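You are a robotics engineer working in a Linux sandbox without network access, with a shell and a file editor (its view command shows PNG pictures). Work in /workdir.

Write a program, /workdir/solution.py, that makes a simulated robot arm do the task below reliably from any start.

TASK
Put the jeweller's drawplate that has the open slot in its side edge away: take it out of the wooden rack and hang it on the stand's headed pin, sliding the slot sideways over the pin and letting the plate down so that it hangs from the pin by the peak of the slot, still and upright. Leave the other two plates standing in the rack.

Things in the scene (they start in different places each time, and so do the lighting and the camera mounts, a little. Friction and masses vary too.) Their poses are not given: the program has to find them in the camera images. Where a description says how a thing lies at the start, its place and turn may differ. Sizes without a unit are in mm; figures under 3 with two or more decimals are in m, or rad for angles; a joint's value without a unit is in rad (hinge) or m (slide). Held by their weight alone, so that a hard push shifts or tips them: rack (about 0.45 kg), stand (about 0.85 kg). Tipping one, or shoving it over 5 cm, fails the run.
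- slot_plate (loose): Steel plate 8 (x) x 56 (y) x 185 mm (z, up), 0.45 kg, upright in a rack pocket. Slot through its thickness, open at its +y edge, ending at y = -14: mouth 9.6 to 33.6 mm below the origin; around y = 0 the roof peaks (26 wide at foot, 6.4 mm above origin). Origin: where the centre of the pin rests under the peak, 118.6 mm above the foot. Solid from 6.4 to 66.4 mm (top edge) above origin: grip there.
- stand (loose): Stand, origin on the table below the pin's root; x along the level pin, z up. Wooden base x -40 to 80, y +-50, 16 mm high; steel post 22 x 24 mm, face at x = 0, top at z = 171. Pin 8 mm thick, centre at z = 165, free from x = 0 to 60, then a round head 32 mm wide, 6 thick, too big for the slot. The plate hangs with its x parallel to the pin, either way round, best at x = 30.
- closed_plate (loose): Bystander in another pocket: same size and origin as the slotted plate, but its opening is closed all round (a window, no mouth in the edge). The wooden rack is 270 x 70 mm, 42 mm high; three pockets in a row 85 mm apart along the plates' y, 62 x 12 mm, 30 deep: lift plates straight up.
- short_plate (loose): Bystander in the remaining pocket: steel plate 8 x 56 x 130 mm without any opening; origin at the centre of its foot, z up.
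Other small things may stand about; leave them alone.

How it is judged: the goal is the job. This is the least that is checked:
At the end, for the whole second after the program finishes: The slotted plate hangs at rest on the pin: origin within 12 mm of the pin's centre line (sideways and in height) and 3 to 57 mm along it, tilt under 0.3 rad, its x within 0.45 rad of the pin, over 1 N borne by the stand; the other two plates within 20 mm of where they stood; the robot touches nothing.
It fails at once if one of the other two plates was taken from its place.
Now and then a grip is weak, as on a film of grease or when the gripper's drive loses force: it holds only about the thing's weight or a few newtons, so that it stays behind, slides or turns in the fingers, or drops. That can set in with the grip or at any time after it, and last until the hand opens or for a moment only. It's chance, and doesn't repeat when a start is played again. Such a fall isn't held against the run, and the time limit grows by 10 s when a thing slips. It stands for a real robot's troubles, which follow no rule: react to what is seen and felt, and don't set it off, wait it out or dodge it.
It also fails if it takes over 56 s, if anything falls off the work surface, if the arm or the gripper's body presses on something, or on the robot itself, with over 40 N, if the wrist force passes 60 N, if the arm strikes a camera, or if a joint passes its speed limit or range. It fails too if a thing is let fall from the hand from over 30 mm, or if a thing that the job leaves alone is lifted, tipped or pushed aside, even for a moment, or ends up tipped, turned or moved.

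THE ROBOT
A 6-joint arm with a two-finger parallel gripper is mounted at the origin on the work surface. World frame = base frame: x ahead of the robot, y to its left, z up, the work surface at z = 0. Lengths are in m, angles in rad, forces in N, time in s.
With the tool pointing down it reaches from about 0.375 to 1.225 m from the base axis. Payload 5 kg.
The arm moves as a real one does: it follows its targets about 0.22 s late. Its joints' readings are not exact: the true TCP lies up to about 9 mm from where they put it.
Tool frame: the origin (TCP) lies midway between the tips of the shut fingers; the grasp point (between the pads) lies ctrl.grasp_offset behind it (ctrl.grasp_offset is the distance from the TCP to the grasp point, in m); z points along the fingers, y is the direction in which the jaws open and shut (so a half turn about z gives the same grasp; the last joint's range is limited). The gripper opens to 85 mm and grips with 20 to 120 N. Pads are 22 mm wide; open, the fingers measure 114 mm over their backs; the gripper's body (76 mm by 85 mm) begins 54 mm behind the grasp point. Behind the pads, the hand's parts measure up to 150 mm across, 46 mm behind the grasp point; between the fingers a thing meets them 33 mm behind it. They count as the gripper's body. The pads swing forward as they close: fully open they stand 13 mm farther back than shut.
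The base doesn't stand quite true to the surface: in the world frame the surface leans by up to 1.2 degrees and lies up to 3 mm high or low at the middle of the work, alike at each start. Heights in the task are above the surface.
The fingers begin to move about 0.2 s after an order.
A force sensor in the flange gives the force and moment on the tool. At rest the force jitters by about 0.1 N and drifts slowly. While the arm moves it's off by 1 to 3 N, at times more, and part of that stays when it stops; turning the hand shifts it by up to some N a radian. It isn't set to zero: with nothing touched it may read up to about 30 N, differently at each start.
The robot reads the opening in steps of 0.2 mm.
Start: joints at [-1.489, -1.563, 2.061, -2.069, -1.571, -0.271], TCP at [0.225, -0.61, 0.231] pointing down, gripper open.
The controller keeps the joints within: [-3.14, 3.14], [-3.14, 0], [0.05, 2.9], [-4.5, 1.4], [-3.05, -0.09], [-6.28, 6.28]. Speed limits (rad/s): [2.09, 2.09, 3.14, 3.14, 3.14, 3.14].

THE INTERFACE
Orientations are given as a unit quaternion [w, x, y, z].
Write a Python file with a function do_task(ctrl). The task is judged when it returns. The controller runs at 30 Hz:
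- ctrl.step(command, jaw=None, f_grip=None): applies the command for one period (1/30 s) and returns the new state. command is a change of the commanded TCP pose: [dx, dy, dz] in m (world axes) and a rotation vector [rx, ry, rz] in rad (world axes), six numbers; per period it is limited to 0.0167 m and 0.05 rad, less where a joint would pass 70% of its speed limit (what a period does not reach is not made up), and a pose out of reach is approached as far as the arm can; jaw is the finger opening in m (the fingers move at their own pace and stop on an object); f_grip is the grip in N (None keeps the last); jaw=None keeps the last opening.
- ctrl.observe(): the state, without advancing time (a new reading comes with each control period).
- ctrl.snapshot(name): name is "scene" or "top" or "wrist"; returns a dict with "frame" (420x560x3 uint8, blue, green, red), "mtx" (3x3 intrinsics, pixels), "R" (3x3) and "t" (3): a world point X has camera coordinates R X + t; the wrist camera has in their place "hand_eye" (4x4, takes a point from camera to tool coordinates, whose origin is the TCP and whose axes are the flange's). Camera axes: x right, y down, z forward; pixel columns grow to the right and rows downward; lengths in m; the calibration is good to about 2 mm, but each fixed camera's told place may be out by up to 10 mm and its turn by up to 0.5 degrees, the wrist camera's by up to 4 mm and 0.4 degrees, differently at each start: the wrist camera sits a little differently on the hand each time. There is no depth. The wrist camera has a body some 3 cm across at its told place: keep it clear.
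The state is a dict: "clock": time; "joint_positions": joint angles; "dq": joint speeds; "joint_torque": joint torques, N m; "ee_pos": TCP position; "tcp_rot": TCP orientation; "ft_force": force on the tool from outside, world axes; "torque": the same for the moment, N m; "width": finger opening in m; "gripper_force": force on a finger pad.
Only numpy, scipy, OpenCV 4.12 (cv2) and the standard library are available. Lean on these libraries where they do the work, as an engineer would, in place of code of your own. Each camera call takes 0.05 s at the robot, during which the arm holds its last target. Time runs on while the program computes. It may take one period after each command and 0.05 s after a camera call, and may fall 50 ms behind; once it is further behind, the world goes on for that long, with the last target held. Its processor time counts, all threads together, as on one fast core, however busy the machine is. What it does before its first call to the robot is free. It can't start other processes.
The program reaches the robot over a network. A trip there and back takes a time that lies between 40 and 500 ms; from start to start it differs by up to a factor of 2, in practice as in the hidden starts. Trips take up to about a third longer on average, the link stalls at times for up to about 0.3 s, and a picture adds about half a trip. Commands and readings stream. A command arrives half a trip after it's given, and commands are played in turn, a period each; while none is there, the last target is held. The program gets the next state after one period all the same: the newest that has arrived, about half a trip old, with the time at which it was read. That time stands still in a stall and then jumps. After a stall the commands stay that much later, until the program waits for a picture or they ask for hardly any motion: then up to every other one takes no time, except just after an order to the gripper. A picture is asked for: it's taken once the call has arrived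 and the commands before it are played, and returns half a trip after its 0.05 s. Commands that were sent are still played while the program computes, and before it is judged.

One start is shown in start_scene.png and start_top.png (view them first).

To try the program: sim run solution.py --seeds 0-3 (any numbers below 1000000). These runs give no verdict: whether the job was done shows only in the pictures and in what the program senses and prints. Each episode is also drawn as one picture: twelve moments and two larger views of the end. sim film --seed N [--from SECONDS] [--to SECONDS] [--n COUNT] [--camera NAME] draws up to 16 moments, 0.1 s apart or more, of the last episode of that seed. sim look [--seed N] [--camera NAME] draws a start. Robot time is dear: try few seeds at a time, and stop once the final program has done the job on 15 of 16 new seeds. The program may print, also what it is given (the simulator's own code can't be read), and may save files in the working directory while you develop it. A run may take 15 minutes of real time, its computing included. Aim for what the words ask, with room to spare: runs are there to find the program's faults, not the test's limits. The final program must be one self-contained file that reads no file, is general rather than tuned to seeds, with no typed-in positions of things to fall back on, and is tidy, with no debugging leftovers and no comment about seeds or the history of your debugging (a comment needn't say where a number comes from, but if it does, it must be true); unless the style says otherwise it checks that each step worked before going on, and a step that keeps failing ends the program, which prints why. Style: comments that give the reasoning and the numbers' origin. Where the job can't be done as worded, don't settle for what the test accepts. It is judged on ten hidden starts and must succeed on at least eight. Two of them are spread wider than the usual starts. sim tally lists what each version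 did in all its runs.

View /workdir/start_scene.png

View /workdir/start_top.png

```bash
cd /workdir; ls -la; sim --help; sim run --help; sim look --help; sim film --help; nproc; python3 -c "import cv2,scipy,numpy;print(cv2.__version__,scipy.__version__,numpy.__version__)"
```

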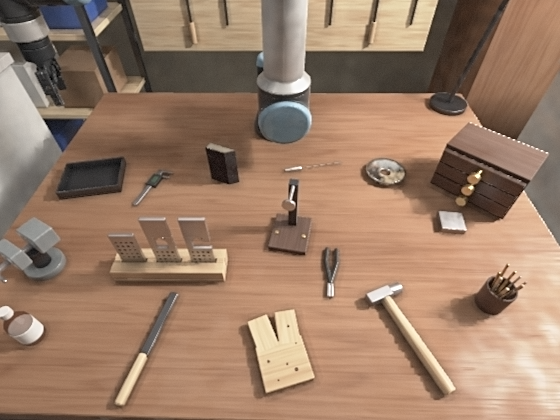

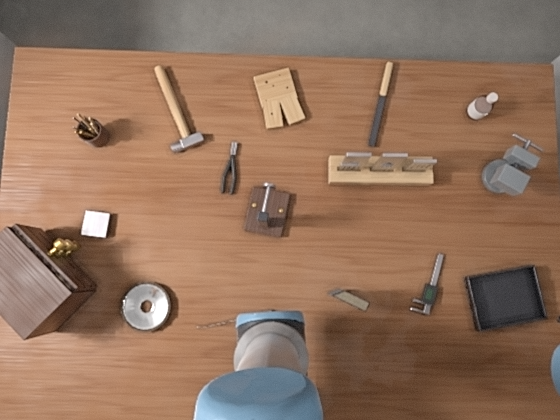

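```text
total 648
drwxr-xr-x  3 agent agent   4096 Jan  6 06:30 .
drwxr-xr-x 23 root  root    4096 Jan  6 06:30 ..
drwxr-xr-x  2 agent agent   4096 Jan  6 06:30 pics
-rw-r--r--  1 agent agent 323281 Jan  1  1970 start_scene.png
-rw-r--r--  1 agent agent 325273 Jan  1  1970 start_top.png
usage: sim [-h] {run,look,film,tally} ...

positional arguments:
  {run,look,film,tally}

options:
  -h, --help            show this help message and exit
usage: sim run [-h] [--seeds SEEDS] [--film] program

positional arguments:
  program

options:
  -h, --help     show this help message and exit
  --seeds SEEDS
  --film
usage: sim look [-h] [--seed SEED] [--camera CAMERA]

options:
  -h, --help       show this help message and exit
  --seed SEED
  --camera CAMERA
usage: sim film [-h] [--seed SEED] [--from START] [--to STOP] [--n N]
                [--camera CAMERA]

options:
  -h, --help       show this help message and exit
  --seed SEED
  --from START
  --to STOP
  --n N
  --camera CAMERA
4
4.12.0 1.16.1 2.3.5
```

```bash
cd /workdir; for s in 1 2 3 4 5 6; do sim look --seed $s; done; sim look --seed 1 --camera wrist; ls pics
```

```text
picture: /workdir/pics/look_1.png
picture: /workdir/pics/look_2.png
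picture: /workdir/pics/look_3.png
picture: /workdir/pics/look_4.png
picture: /workdir/pics/look_5.png
picture: /workdir/pics/look_6.png
picture: /workdir/pics/look_7.png
look_1.png
look_2.png
look_3.png
look_4.png
look_5.png
look_6.png
look_7.png
```

```bash
cd /workdir; python3 -c "
import cv2,numpy as np
I=[cv2.imread(f'pics/look_{i}.png') for i in range(1,8)]
print([i.shape for i in I])
"
```

View /workdir/pics/look_1.png

View /workdir/pics/look_7.png

```text
[(420, 560, 3), (420, 560, 3), (420, 560, 3), (420, 560, 3), (420, 560, 3), (420, 560, 3), (420, 560, 3)]
```

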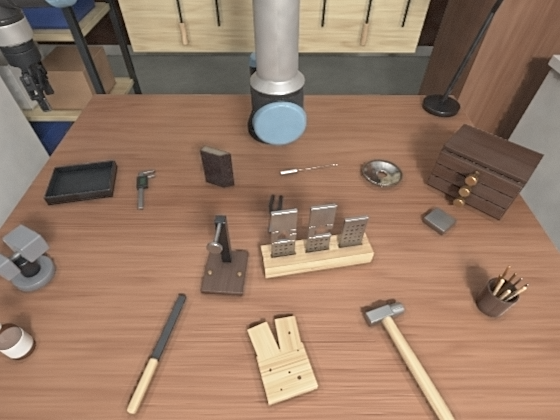

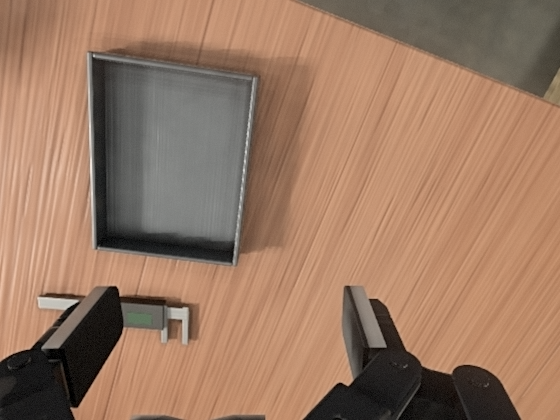

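```bash
cd /workdir; python3 -c "
import cv2,numpy as np
I=[cv2.imread(f'pics/look_{i}.png') for i in range(1,7)]
cv2.imwrite('m.png',np.vstack([np.hstack(I[:3]),np.hstack(I[3:])]))
"
mkdir -p data
cat > probe.py <<'E'
import numpy as np,pickle,time,os
def do_task(ctrl):
    s=ctrl.observe(); print(s, ctrl.grasp_offset, [a for a in dir(ctrl) if a[0]!='_'])
    d={}
    for n in ('scene','top','wrist'):
        d[n]=ctrl.snapshot(n); print(n,{k:np.round(v,4).tolist() for k,v in d[n].items() if k!='frame'}, ctrl.observe()['clock'])
    d['s']=s
    pickle.dump(d,open('data/p_%d.pkl'%(time.time()*1000),'wb'))
E
sim run probe.py --seeds 0-1; ls data pics
```

View /workdir/m.png

```text
seed 0: ran (1.77 s)
  peaks (forces smoothed over 0.04 s; joint_speed as a share of its limit): {'wrist_N': 0.04, 'joint_speed': 0.0}
  printed:
    {'clock': 0.0, 'joint_positions': array([-1.48901027, -1.56330547,  2.06121938, -2.06879616, -1.57080038,
           -0.27102659]), 'dq': array([ 0.00032306, -0.000112  , -0.00074006, -0.0005662 , -0.00025933,
           -0.00018153]), 'joint_torque': array([-1.28528710e-01, -4.28829777e+01, -4.10480332e+01, -4.09343583e+00,
           -2.59218232e-02,  7.61424263e-03]), 'ee_pos': array([ 0.22458162, -0.60997813,  0.23133706]), 'tcp_rot': array([ 3.44048445e-05,  8.20225143e-01, -5.72040832e-01,  2.58093067e-05]), 'ft_force': array([ 2.33956075,  4.28285159, -7.16013873]), 'torque': array([ 0.13877237, -0.01242872,  0.03877064]), 'gripper_force': 0.0, 'width': 0.08544} 0.0187 ['MotionError', 'grasp_offset', 'observe', 'snapshot', 'step']
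    scene {'mtx': [[345.2492, 0.0, 276.8855], [0.0, 345.2492, 208.8275], [0.0, 0.0, 1.0]], 'R': [[-0.0485, 0.9988, 0.0024], [0.7577, 0.0384, -0.6515], [-0.6508, -0.0298, -0.7587]], 't': [0.0202, -0.3031, 1.2826]} 0.1167
    top {'mtx': [[479.6485, 0.0, 288.1996], [0.0, 479.6485, 207.0396], [0.0, 0.0, 1.0]], 'R': [[-0.0102, -0.9999, 0.0073], [-0.9909, 0.0091, -0.1343], [0.1342, -0.0086, -0.9909]], 't': [-0.0078, 0.508, 1.174]} 0.2667
    wrist {'mtx': [[386.9142, 0.0, 282.0077], [0.0, 386.9142, 204.0958], [0.0, 0.0, 1.0]], 'hand_eye': [[-0.0011, -0.9451, -0.3267, 0.0834], [1.0, -0.0011, -0.0003, 0.0176], [-0.0001, -0.3267, 0.9451, -0.1425], [0.0, 0.0, 0.0, 1.0]]} 0.4417
seed 1: ran (1.85 s)
  peaks (forces smoothed over 0.04 s; joint_speed as a share of its limit): {'wrist_N': 0.04, 'joint_speed': 0.0}
  printed:
    {'clock': 0.0, 'joint_positions': array([-1.48899791, -1.56329414,  2.06120214, -2.06880847, -1.57079689,
           -0.27099389]), 'dq': array([-0.00013216,  0.00020889, -0.00064297, -0.00031963,  0.0010074 ,
            0.00039285]), 'joint_torque': array([-1.24373925e-01, -4.29081016e+01, -4.10385506e+01, -4.09059052e+00,
           -4.74996496e-03,  1.77923289e-02]), 'ee_pos': array([ 0.2245913 , -0.60998907,  0.23134217]), 'tcp_rot': array([ 4.03132658e-05,  8.20219324e-01, -5.72049174e-01,  3.29610590e-05]), 'ft_force': array([ 0.57872431, -4.23539258, -1.85045118]), 'torque': array([0.01625202, 0.00389862, 0.00910254]), 'gripper_force': 0.0, 'width': 0.08544} 0.0187 ['MotionError', 'grasp_offset', 'observe', 'snapshot', 'step']
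    scene {'mtx': [[345.2492, 0.0, 276.8855], [0.0, 345.2492, 208.8275], [0.0, 0.0, 1.0]], 'R': [[0.0006, 1.0, 0.0016], [0.7432, 0.0006, -0.6691], [-0.6691, 0.0016, -0.7432]], 't': [-0.0087, -0.3039, 1.2627]} 0.1417
    top {'mtx': [[479.6485, 0.0, 288.1996], [0.0, 479.6485, 207.0396], [0.0, 0.0, 1.0]], 'R': [[-0.0202, -0.9998, 0.0007], [-0.9896, 0.0199, -0.1427], [0.1426, -0.0036, -0.9898]], 't': [0.0152, 0.497, 1.1911]} 0.3167
    wrist {'mtx': [[386.9142, 0.0, 282.0077], [0.0, 386.9142, 204.0958], [0.0, 0.0, 1.0]], 'hand_eye': [[-0.0011, -0.9451, -0.3267, 0.0834], [1.0, -0.0011, -0.0003, 0.0176], [-0.0001, -0.3267, 0.9451, -0.1425], [0.0, 0.0, 0.0, 1.0]]} 0.5083
2 run
data:
p_1799217109412.pkl
p_1799217109909.pkl

pics:
look_1.png
look_2.png
look_3.png
look_4.png
look_5.png
look_6.png
look_7.png
```

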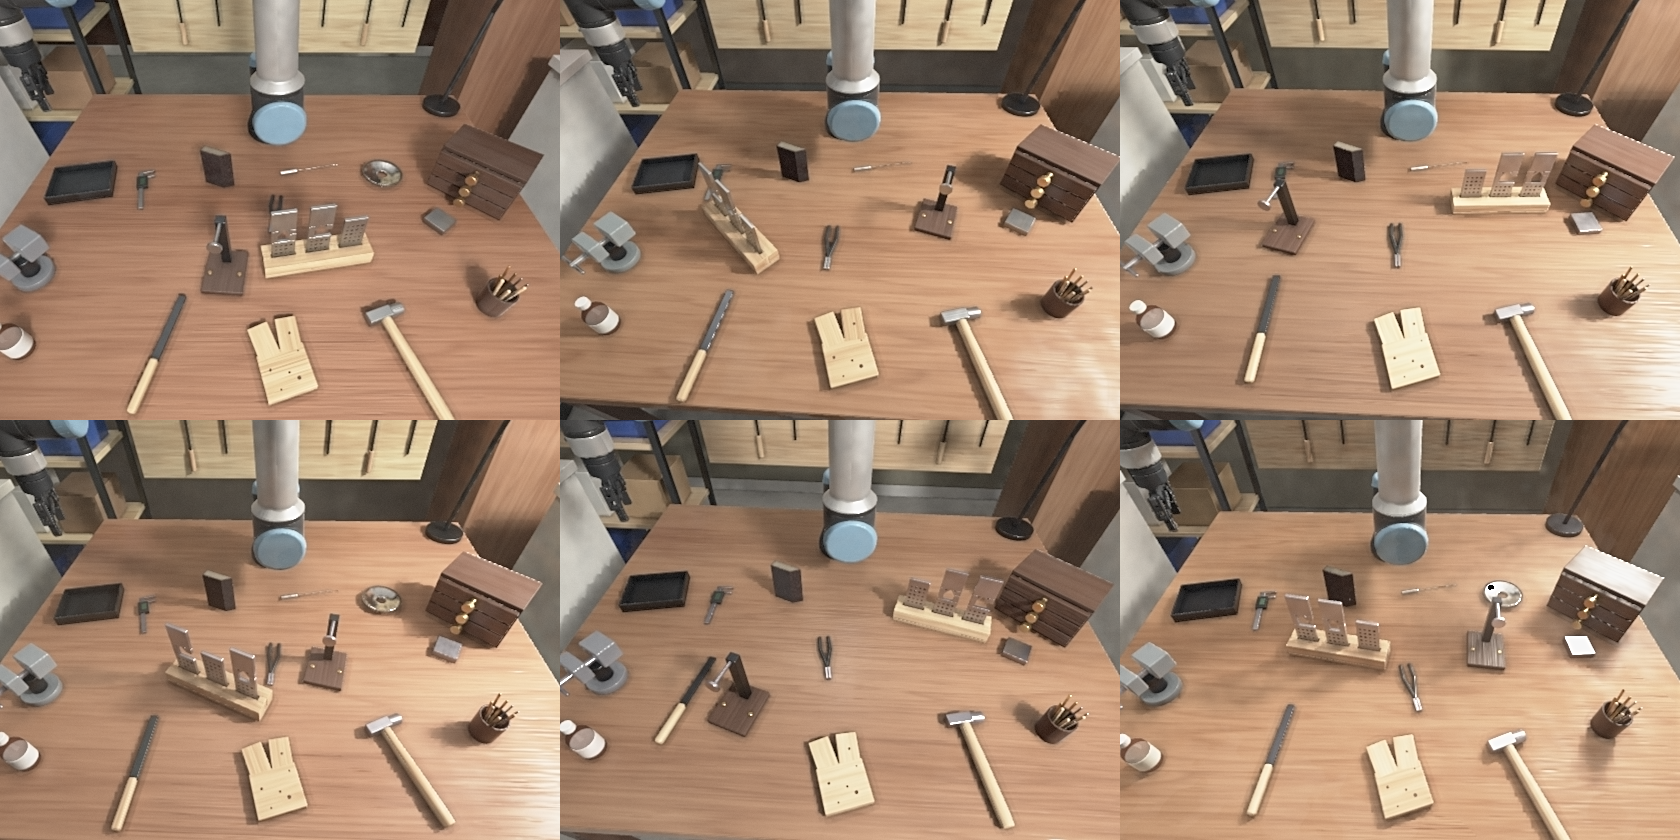

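```bash
cd /workdir; cat > probe.py <<'E'
import numpy as np,pickle,time,os
def do_task(ctrl):
    s=ctrl.observe()
    d={}
    for n in ('scene','top','wrist'):
        d[n]=ctrl.snapshot(n)
    d['s']=s
    f='data/p_%d.pkl'%(time.time()*1000)
    print(f,ctrl.observe()['clock'])
    pickle.dump(d,open(f,'wb'))
E
sim run probe.py --seeds 2-23 > log.txt; python3 - <<'E'
import re,os,glob,pickle,cv2,numpy as np
t=open('log.txt').read()
for s,f,c in re.findall(r'seed (\d+):.*?(data/p_\d+.pkl) ([\d.]+)',t,re.S):
    os.rename(f,f'data/s{s}.pkl'); print(s,c,end='; ')
for i,f in enumerate(sorted(glob.glob('data/p_*'))): os.rename(f,f'data/s{i}.pkl')
D=[pickle.load(open(f'data/s{i}.pkl','rb')) for i in range(24)]
cv2.imwrite('m.png',np.vstack([np.hstack([D[r*4+c]['top']['frame'][90:340,50:520] for c in range(4)]) for r in range(6)]))
cv2.imwrite('m2.png',np.vstack([np.hstack([D[r*4+c]['scene']['frame'][100:340,50:520] for c in range(4)]) for r in range(6)]))
E
```

View /workdir/m.png

View /workdir/m2.png

```text
2 0.575; 3 0.375; 4 0.425; 5 0.4917; 6 0.4417; 7 0.4; 8 0.3833; 9 0.3917; 10 0.4167; 11 0.5083; 12 0.4417; 13 0.3667; 14 0.475; 15 0.4833; 16 0.4417; 17 0.3417; 18 0.375; 19 0.4833; 20 0.4833; 21 0.4833; 22 0.4; 23 0.3333;
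```

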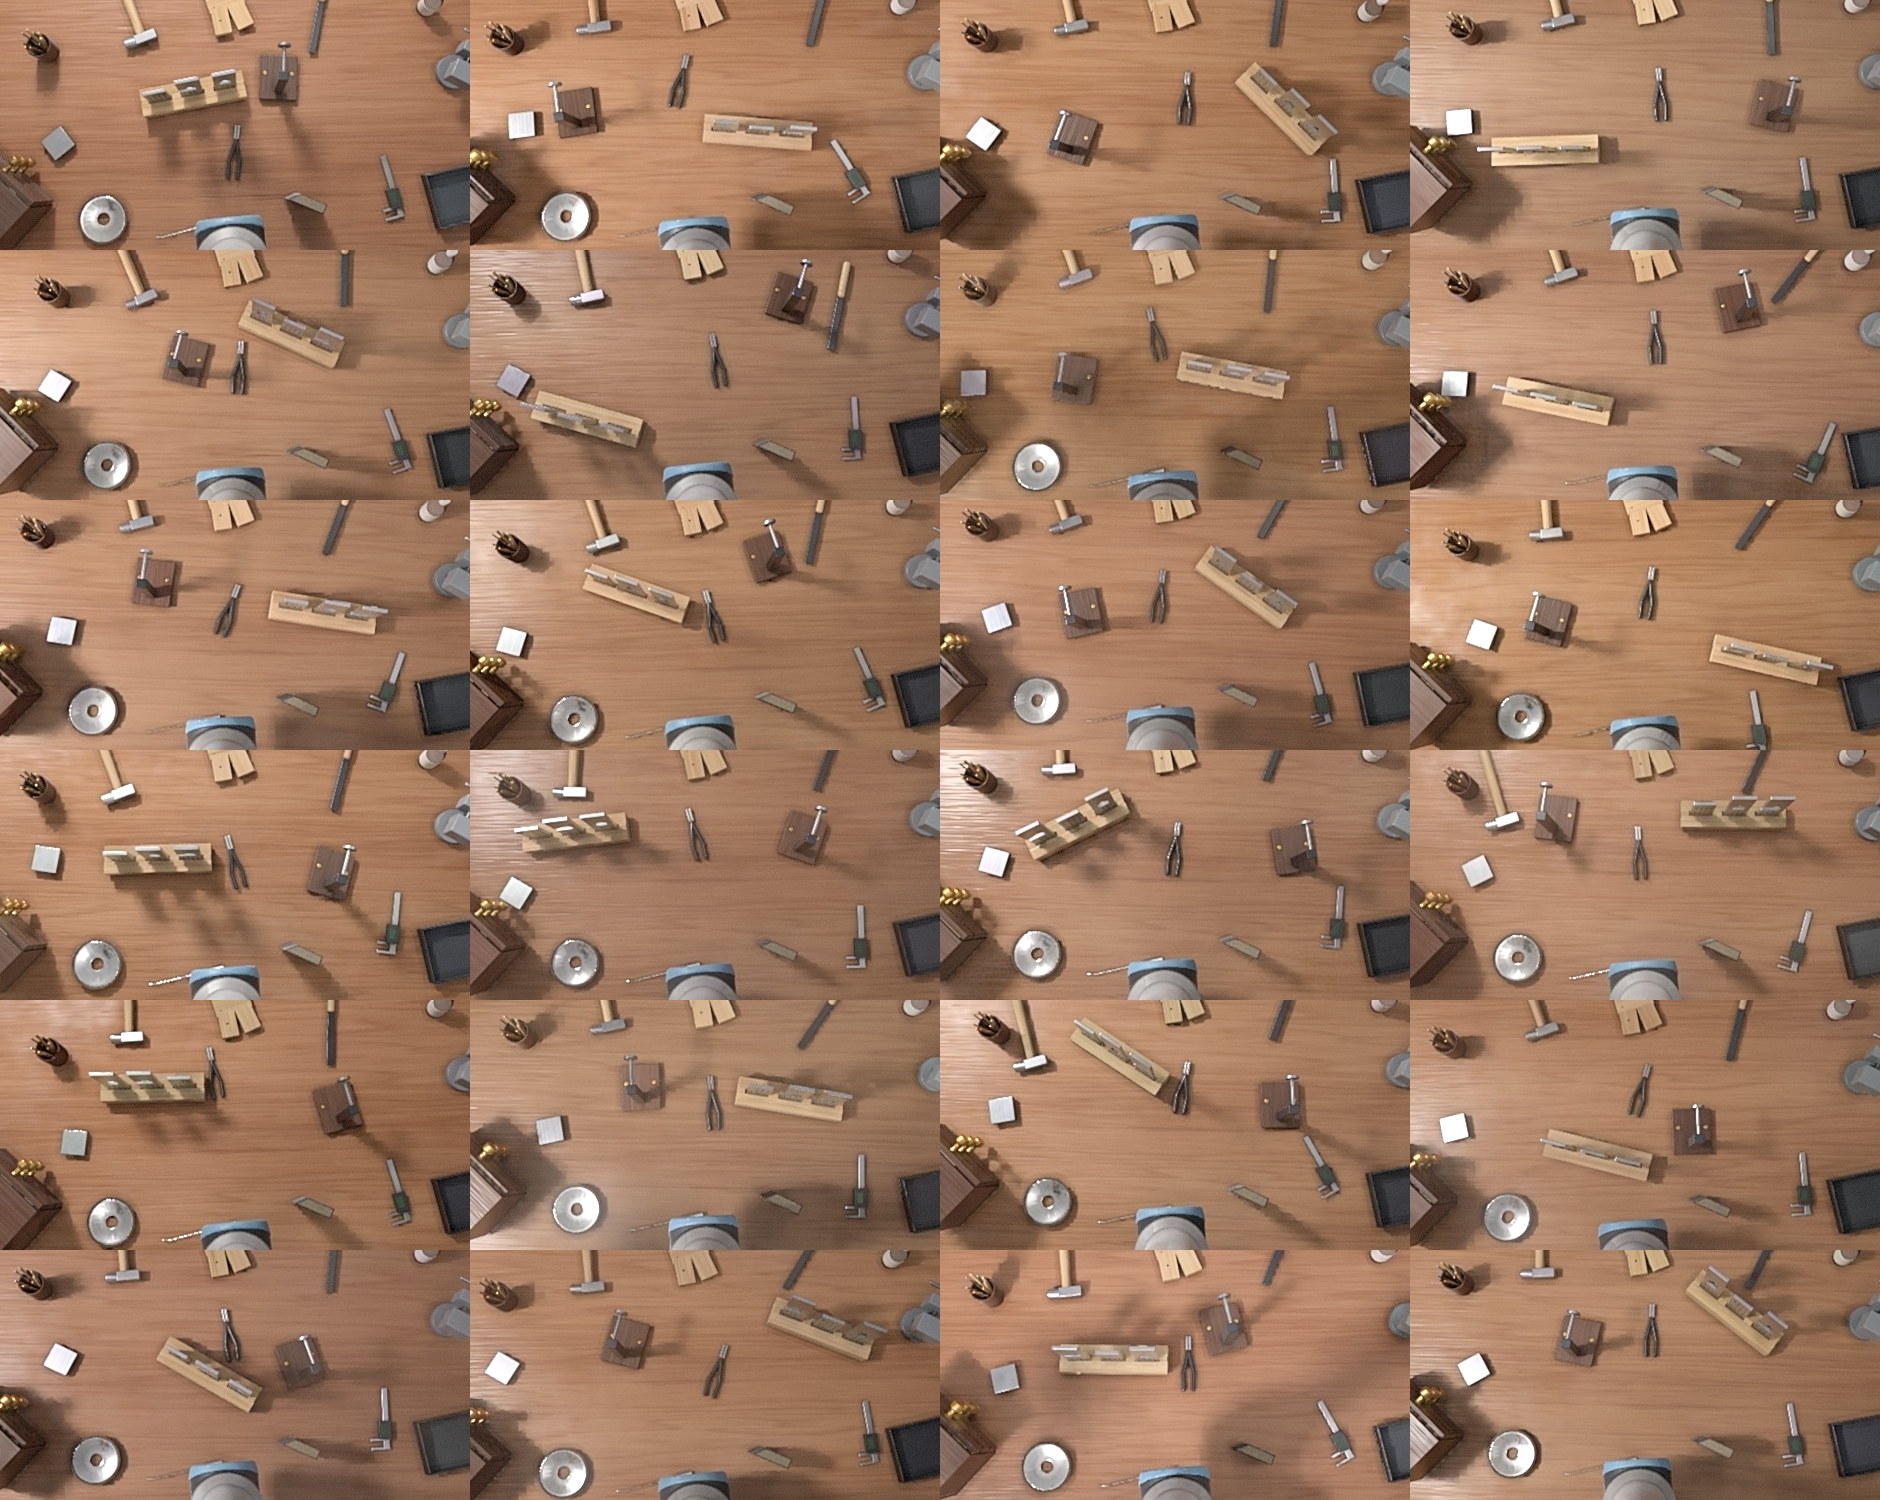

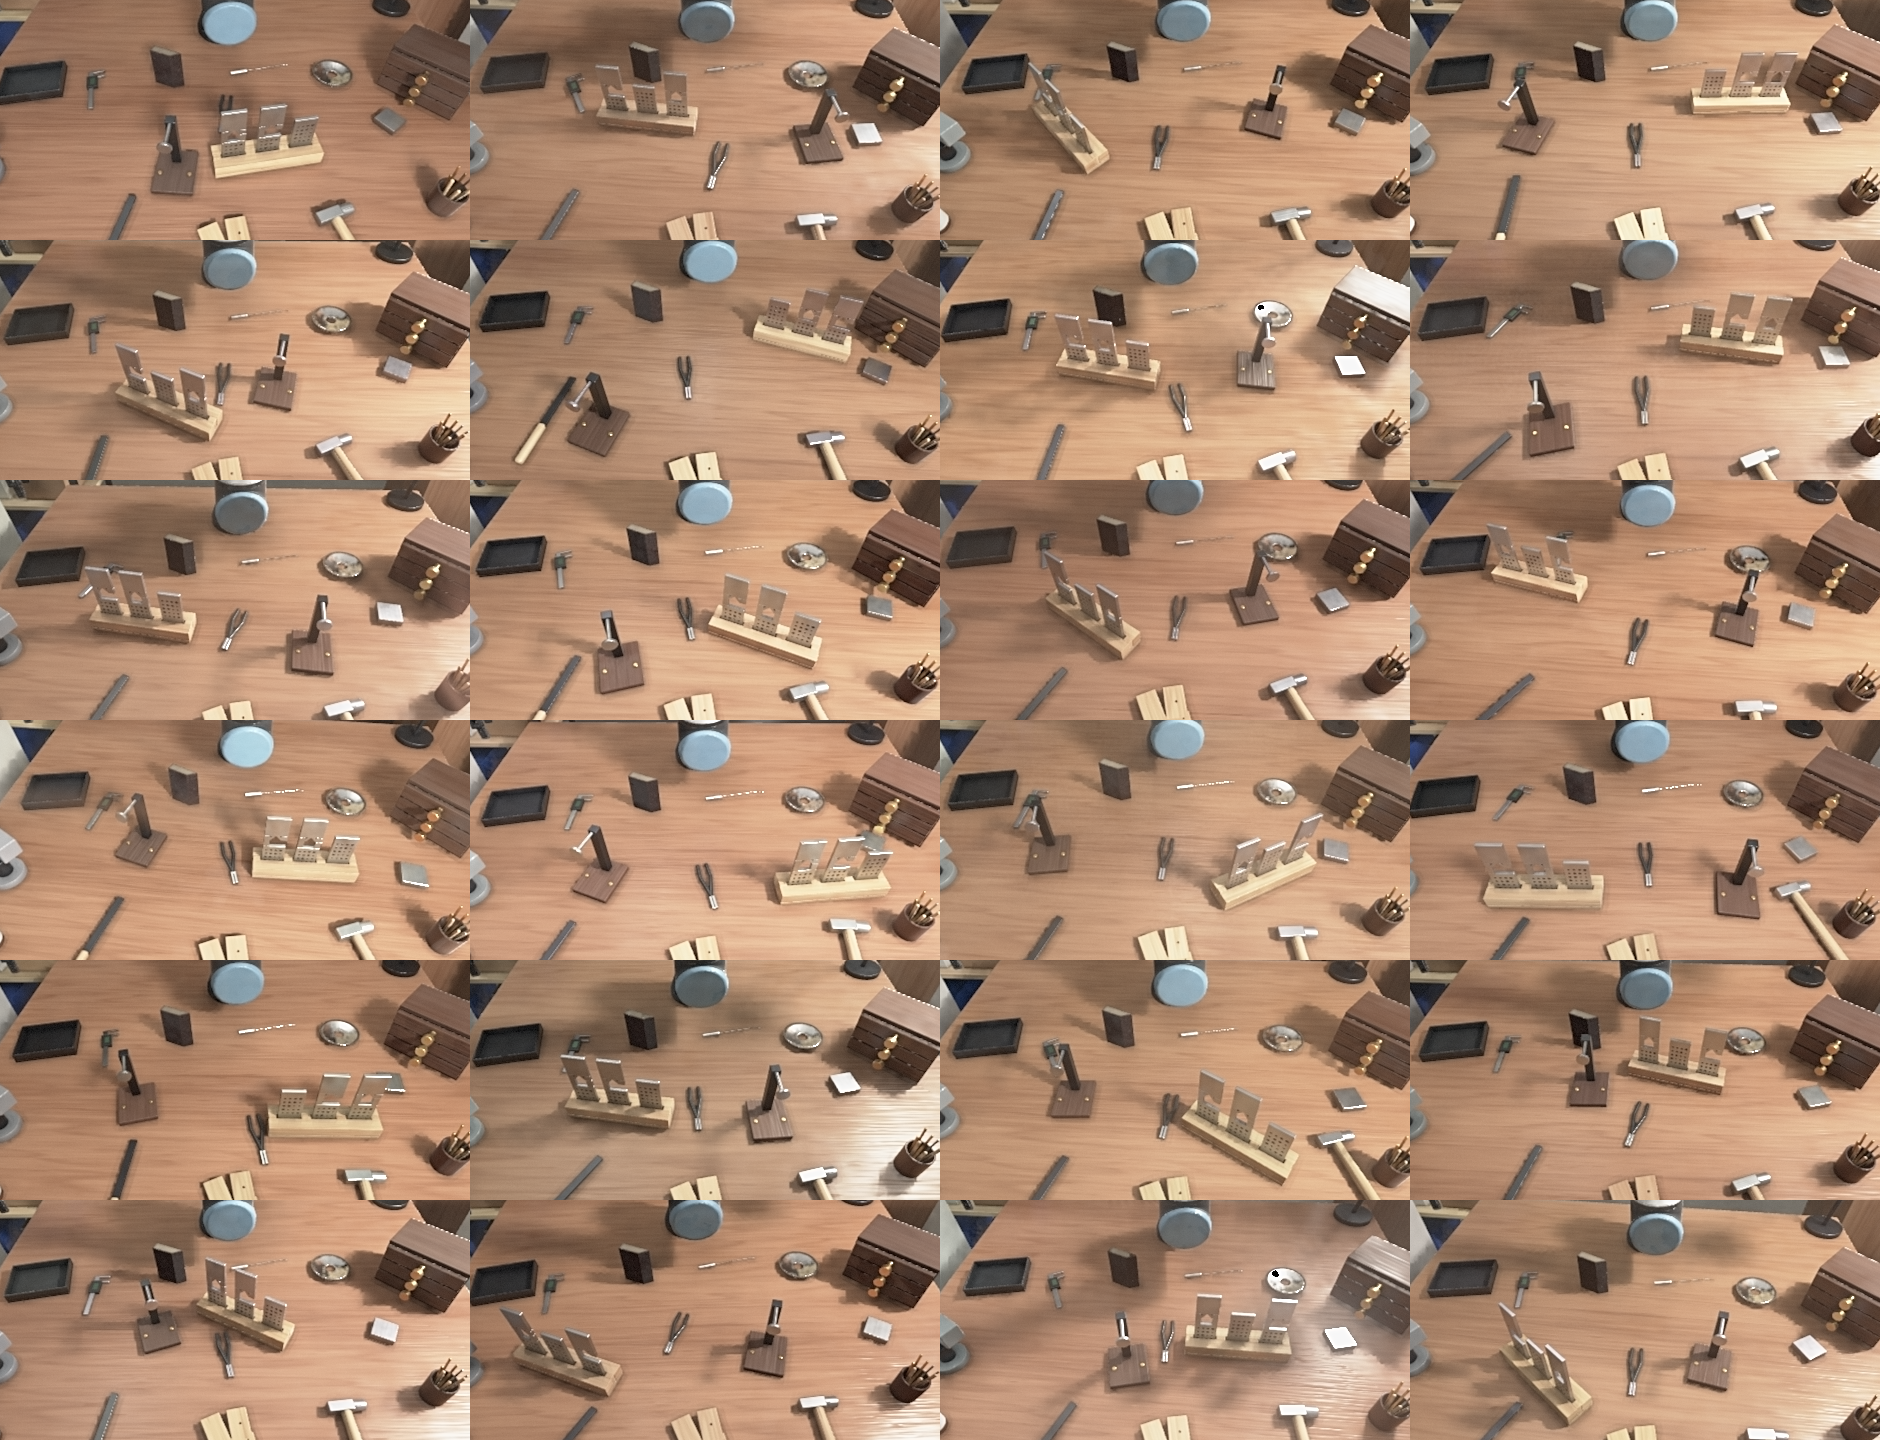

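```bash
cd /workdir; cat > coarse.py <<'E'
import numpy as np, cv2
from scipy.spatial.transform import Rotation as Rot
cv2.setNumThreads(1)
def pose(R=None,p=(0,0,0)):
    T=np.eye(4); T[:3,3]=p
    if R is not None: T[:3,:3]=R
    return T
def rot(*v): return Rot.from_rotvec(v).as_matrix()
def apply(T,P): return np.asarray(P,float)@T[:3,:3].T+T[:3,3]
class View:
    def __init__(s,shot,cam):
        s.img=shot['frame']; s.K=np.asarray(shot['mtx']); s.cam=cam
    def project(s,P):
        c=apply(np.linalg.inv(s.cam),P)
        return (c[...,:2]/c[...,2:])@s.K[:2,:2].T+s.K[:2,2]
def fixed(shot): return View(shot,np.linalg.inv(pose(shot['R'],shot['t'])))
CELL=0.004
def find_rectangles(views,feature,size,z,cap,count):
    n=290; mid=np.array([0.68,0.0])
    maps=[feature(v.img) for v in views]
    a,b=(int(round(d/2/CELL)) for d in size)
    best=[]
    for yaw in np.arange(0,np.pi,np.pi/36):
        R=rot(0,0,yaw)
        G=np.column_stack([R[:,0]*CELL,R[:,1]*CELL,np.r_[mid,z]-(R[:,0]+R[:,1])*CELL*n/2])
        total=0
        for v,m in zip(views,maps):
            W=np.linalg.inv(v.cam); H=W[:3,:3]@G; H[:,2]+=W[:3,3]
            f=cv2.warpPerspective(m,v.K@H,(n,n),flags=cv2.INTER_LINEAR|cv2.WARP_INVERSE_MAP,borderMode=cv2.BORDER_REPLICATE)
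            sides=[]
            for axis,half,length in ((1,a,b),(0,b,a)):
                step=np.clip(np.roll(f,-2,axis)-np.roll(f,2,axis),-cap,cap)/cap
                step=cv2.blur(step,(1,2*length-1) if axis==1 else (2*length-1,1))
                step_in=np.roll(step,half,axis); step_out=-np.roll(step,-half,axis)
                sides+= [step_in,step_out]
            sc=(sum(sides)/4+np.minimum.reduce(sides))/2
            total=total+cv2.dilate(sc,np.ones((3,3),np.uint8))/len(views)
        total=cv2.blur(total,(3,3))
        for _ in range(count):
            _,top,_,(i,j)=cv2.minMaxLoc(total)
            best.append((top,(G@[i,j,1])[:2],yaw))
            cv2.circle(total,(i,j),15,-1,-1)
    best.sort(key=lambda c:-c[0]); out=[]
    for c in best:
        if all(np.linalg.norm(c[1]-o[1])>0.06 for o in out): out.append(c)
        if len(out)==count: break
    return out
def logimg(img): return np.log(cv2.GaussianBlur(img,(0,0),0.8).astype(np.float32)+8)
def yellow(img):
    L=logimg(img); return L[...,1]-0.65*L[...,2]-0.35*L[...,0]
def dark(img): return -logimg(img)[...,2]
if __name__=='__main__':
    import pickle,time
    ims=[]
    for i in range(24):
        d=pickle.load(open(f'data/s{i}.pkl','rb')); V=[fixed(d['top']),fixed(d['scene'])]
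        t=time.process_time()
        r=find_rectangles(V,yellow,(0.07,0.27),0.035,0.06,3); s=find_rectangles(V,dark,(0.12,0.1),0.012,0.3,3)
        f=lambda c:' | '.join('%.2f (%.3f %.3f) %3.0f'%(a,*b,np.degrees(y)) for a,b,y in c[:2])
        print(i,f(r),'  ##  ',f(s),'%.2f'%(time.process_time()-t))
E
python3 coarse.py
```

```text
0 0.51 (0.566 0.118)  10 | 0.47 (0.082 0.063)  20   ##   0.43 (0.628 -0.119)  10 | 0.39 (0.252 -0.172) 170 1.03
1 0.51 (0.463 -0.138) 175 | 0.42 (0.080 0.058)  20   ##   0.72 (0.524 0.320)   5 | 0.55 (0.288 0.532) 165 0.89
2 0.48 (0.536 -0.280) 135 | 0.37 (0.089 0.010)  20   ##   0.70 (0.453 0.253) 160 | 0.49 (0.350 0.503) 155 0.95
3 0.70 (0.395 0.276)   5 | 0.39 (0.067 0.036)  25   ##   0.53 (0.541 -0.333)   5 | 0.50 (0.311 0.518) 160 0.94
4 0.47 (0.596 -0.127) 160 | 0.42 (0.092 0.062)  15   ##   0.63 (0.522 0.135) 155 | 0.50 (0.281 0.521) 165 0.97
5 0.70 (0.370 0.294) 165 | 0.38 (0.097 -0.022) 160   ##   0.61 (0.680 -0.234) 160 | 0.54 (0.346 0.509)   5 0.95
6 0.54 (0.491 -0.149) 170 | 0.33 (0.038 0.071)  25   ##   0.50 (0.490 0.237) 170 | 0.45 (0.244 -0.180)   0 0.62
7 0.70 (0.406 0.243) 170 | 0.41 (0.096 0.046)  15   ##   0.55 (0.675 -0.215)  30 | 0.48 (0.200 -0.568)  95 0.62
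8 0.58 (0.520 -0.240) 170 | 0.38 (0.069 -0.033) 155   ##   0.54 (0.616 0.190)  80 | 0.44 (0.284 -0.540)   0 0.64
9 0.51 (0.576 0.183) 160 | 0.41 (0.099 0.051)  15   ##   0.60 (0.675 -0.167)  15 | 0.56 (0.319 -0.460)  80 0.62
10 0.66 (0.568 -0.181) 145 | 0.34 (0.053 0.048)  25   ##   0.56 (0.499 0.229)  15 | 0.50 (0.315 0.529) 160 0.63
11 0.55 (0.387 -0.290) 165 | 0.45 (0.074 0.052)  20   ##   0.72 (0.501 0.259) 165 | 0.53 (0.308 0.510) 160 0.62
12 0.66 (0.524 0.196)   0 | 0.42 (0.060 0.051)  25   ##   0.47 (0.311 -0.435)  75 | 0.47 (0.284 -0.528)   0 0.63
13 0.50 (0.609 0.351)   5 | 0.36 (0.079 -0.002) 155   ##   0.48 (0.312 0.521) 160 | 0.43 (0.586 -0.234) 160 0.72
14 0.57 (0.582 0.258)  30 | 0.38 (0.046 0.053)  25   ##   0.48 (0.324 -0.447)  75 | 0.45 (0.288 -0.532)   0 0.62
15 0.56 (0.642 -0.204)   5 | 0.44 (0.090 0.041)  20   ##   0.60 (0.623 0.254) 170 | 0.53 (0.621 -0.583) 105 0.62
16 0.74 (0.600 0.232)   0 | 0.40 (0.064 0.078)  20   ##   0.52 (0.284 -0.536)   0 | 0.52 (0.321 0.522) 160 0.63
17 0.54 (0.541 -0.187) 170 | 0.33 (-0.003 0.034)  35   ##   0.49 (0.280 -0.532)   0 | 0.45 (0.312 0.521) 160 0.61
18 0.81 (0.638 0.171) 145 | 0.42 (0.077 0.066)  20   ##   0.45 (0.292 -0.528)   0 | 0.44 (0.690 0.442)  25 0.61
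19 0.54 (0.414 0.121) 165 | 0.37 (0.072 0.056)  20   ##   0.69 (0.483 -0.130)   5 | 0.60 (0.326 -0.462)  80 0.59
20 0.76 (0.473 0.050) 150 | 0.37 (0.071 -0.038) 155   ##   0.50 (0.360 0.485) 150 | 0.44 (0.540 0.026) 120 0.63
21 0.49 (0.612 -0.316) 160 | 0.37 (0.053 0.039)  25   ##   0.70 (0.588 0.182) 165 | 0.59 (0.328 -0.474)  80 0.62
22 0.68 (0.520 0.176)   0 | 0.40 (0.079 0.049)  20   ##   0.53 (0.612 -0.581) 105 | 0.46 (0.623 -0.113)  35 0.61
23 0.55 (0.632 -0.226) 140 | 0.34 (0.065 0.040)  25   ##   0.55 (0.569 0.174)  80 | 0.49 (0.348 0.499) 155 0.65
```

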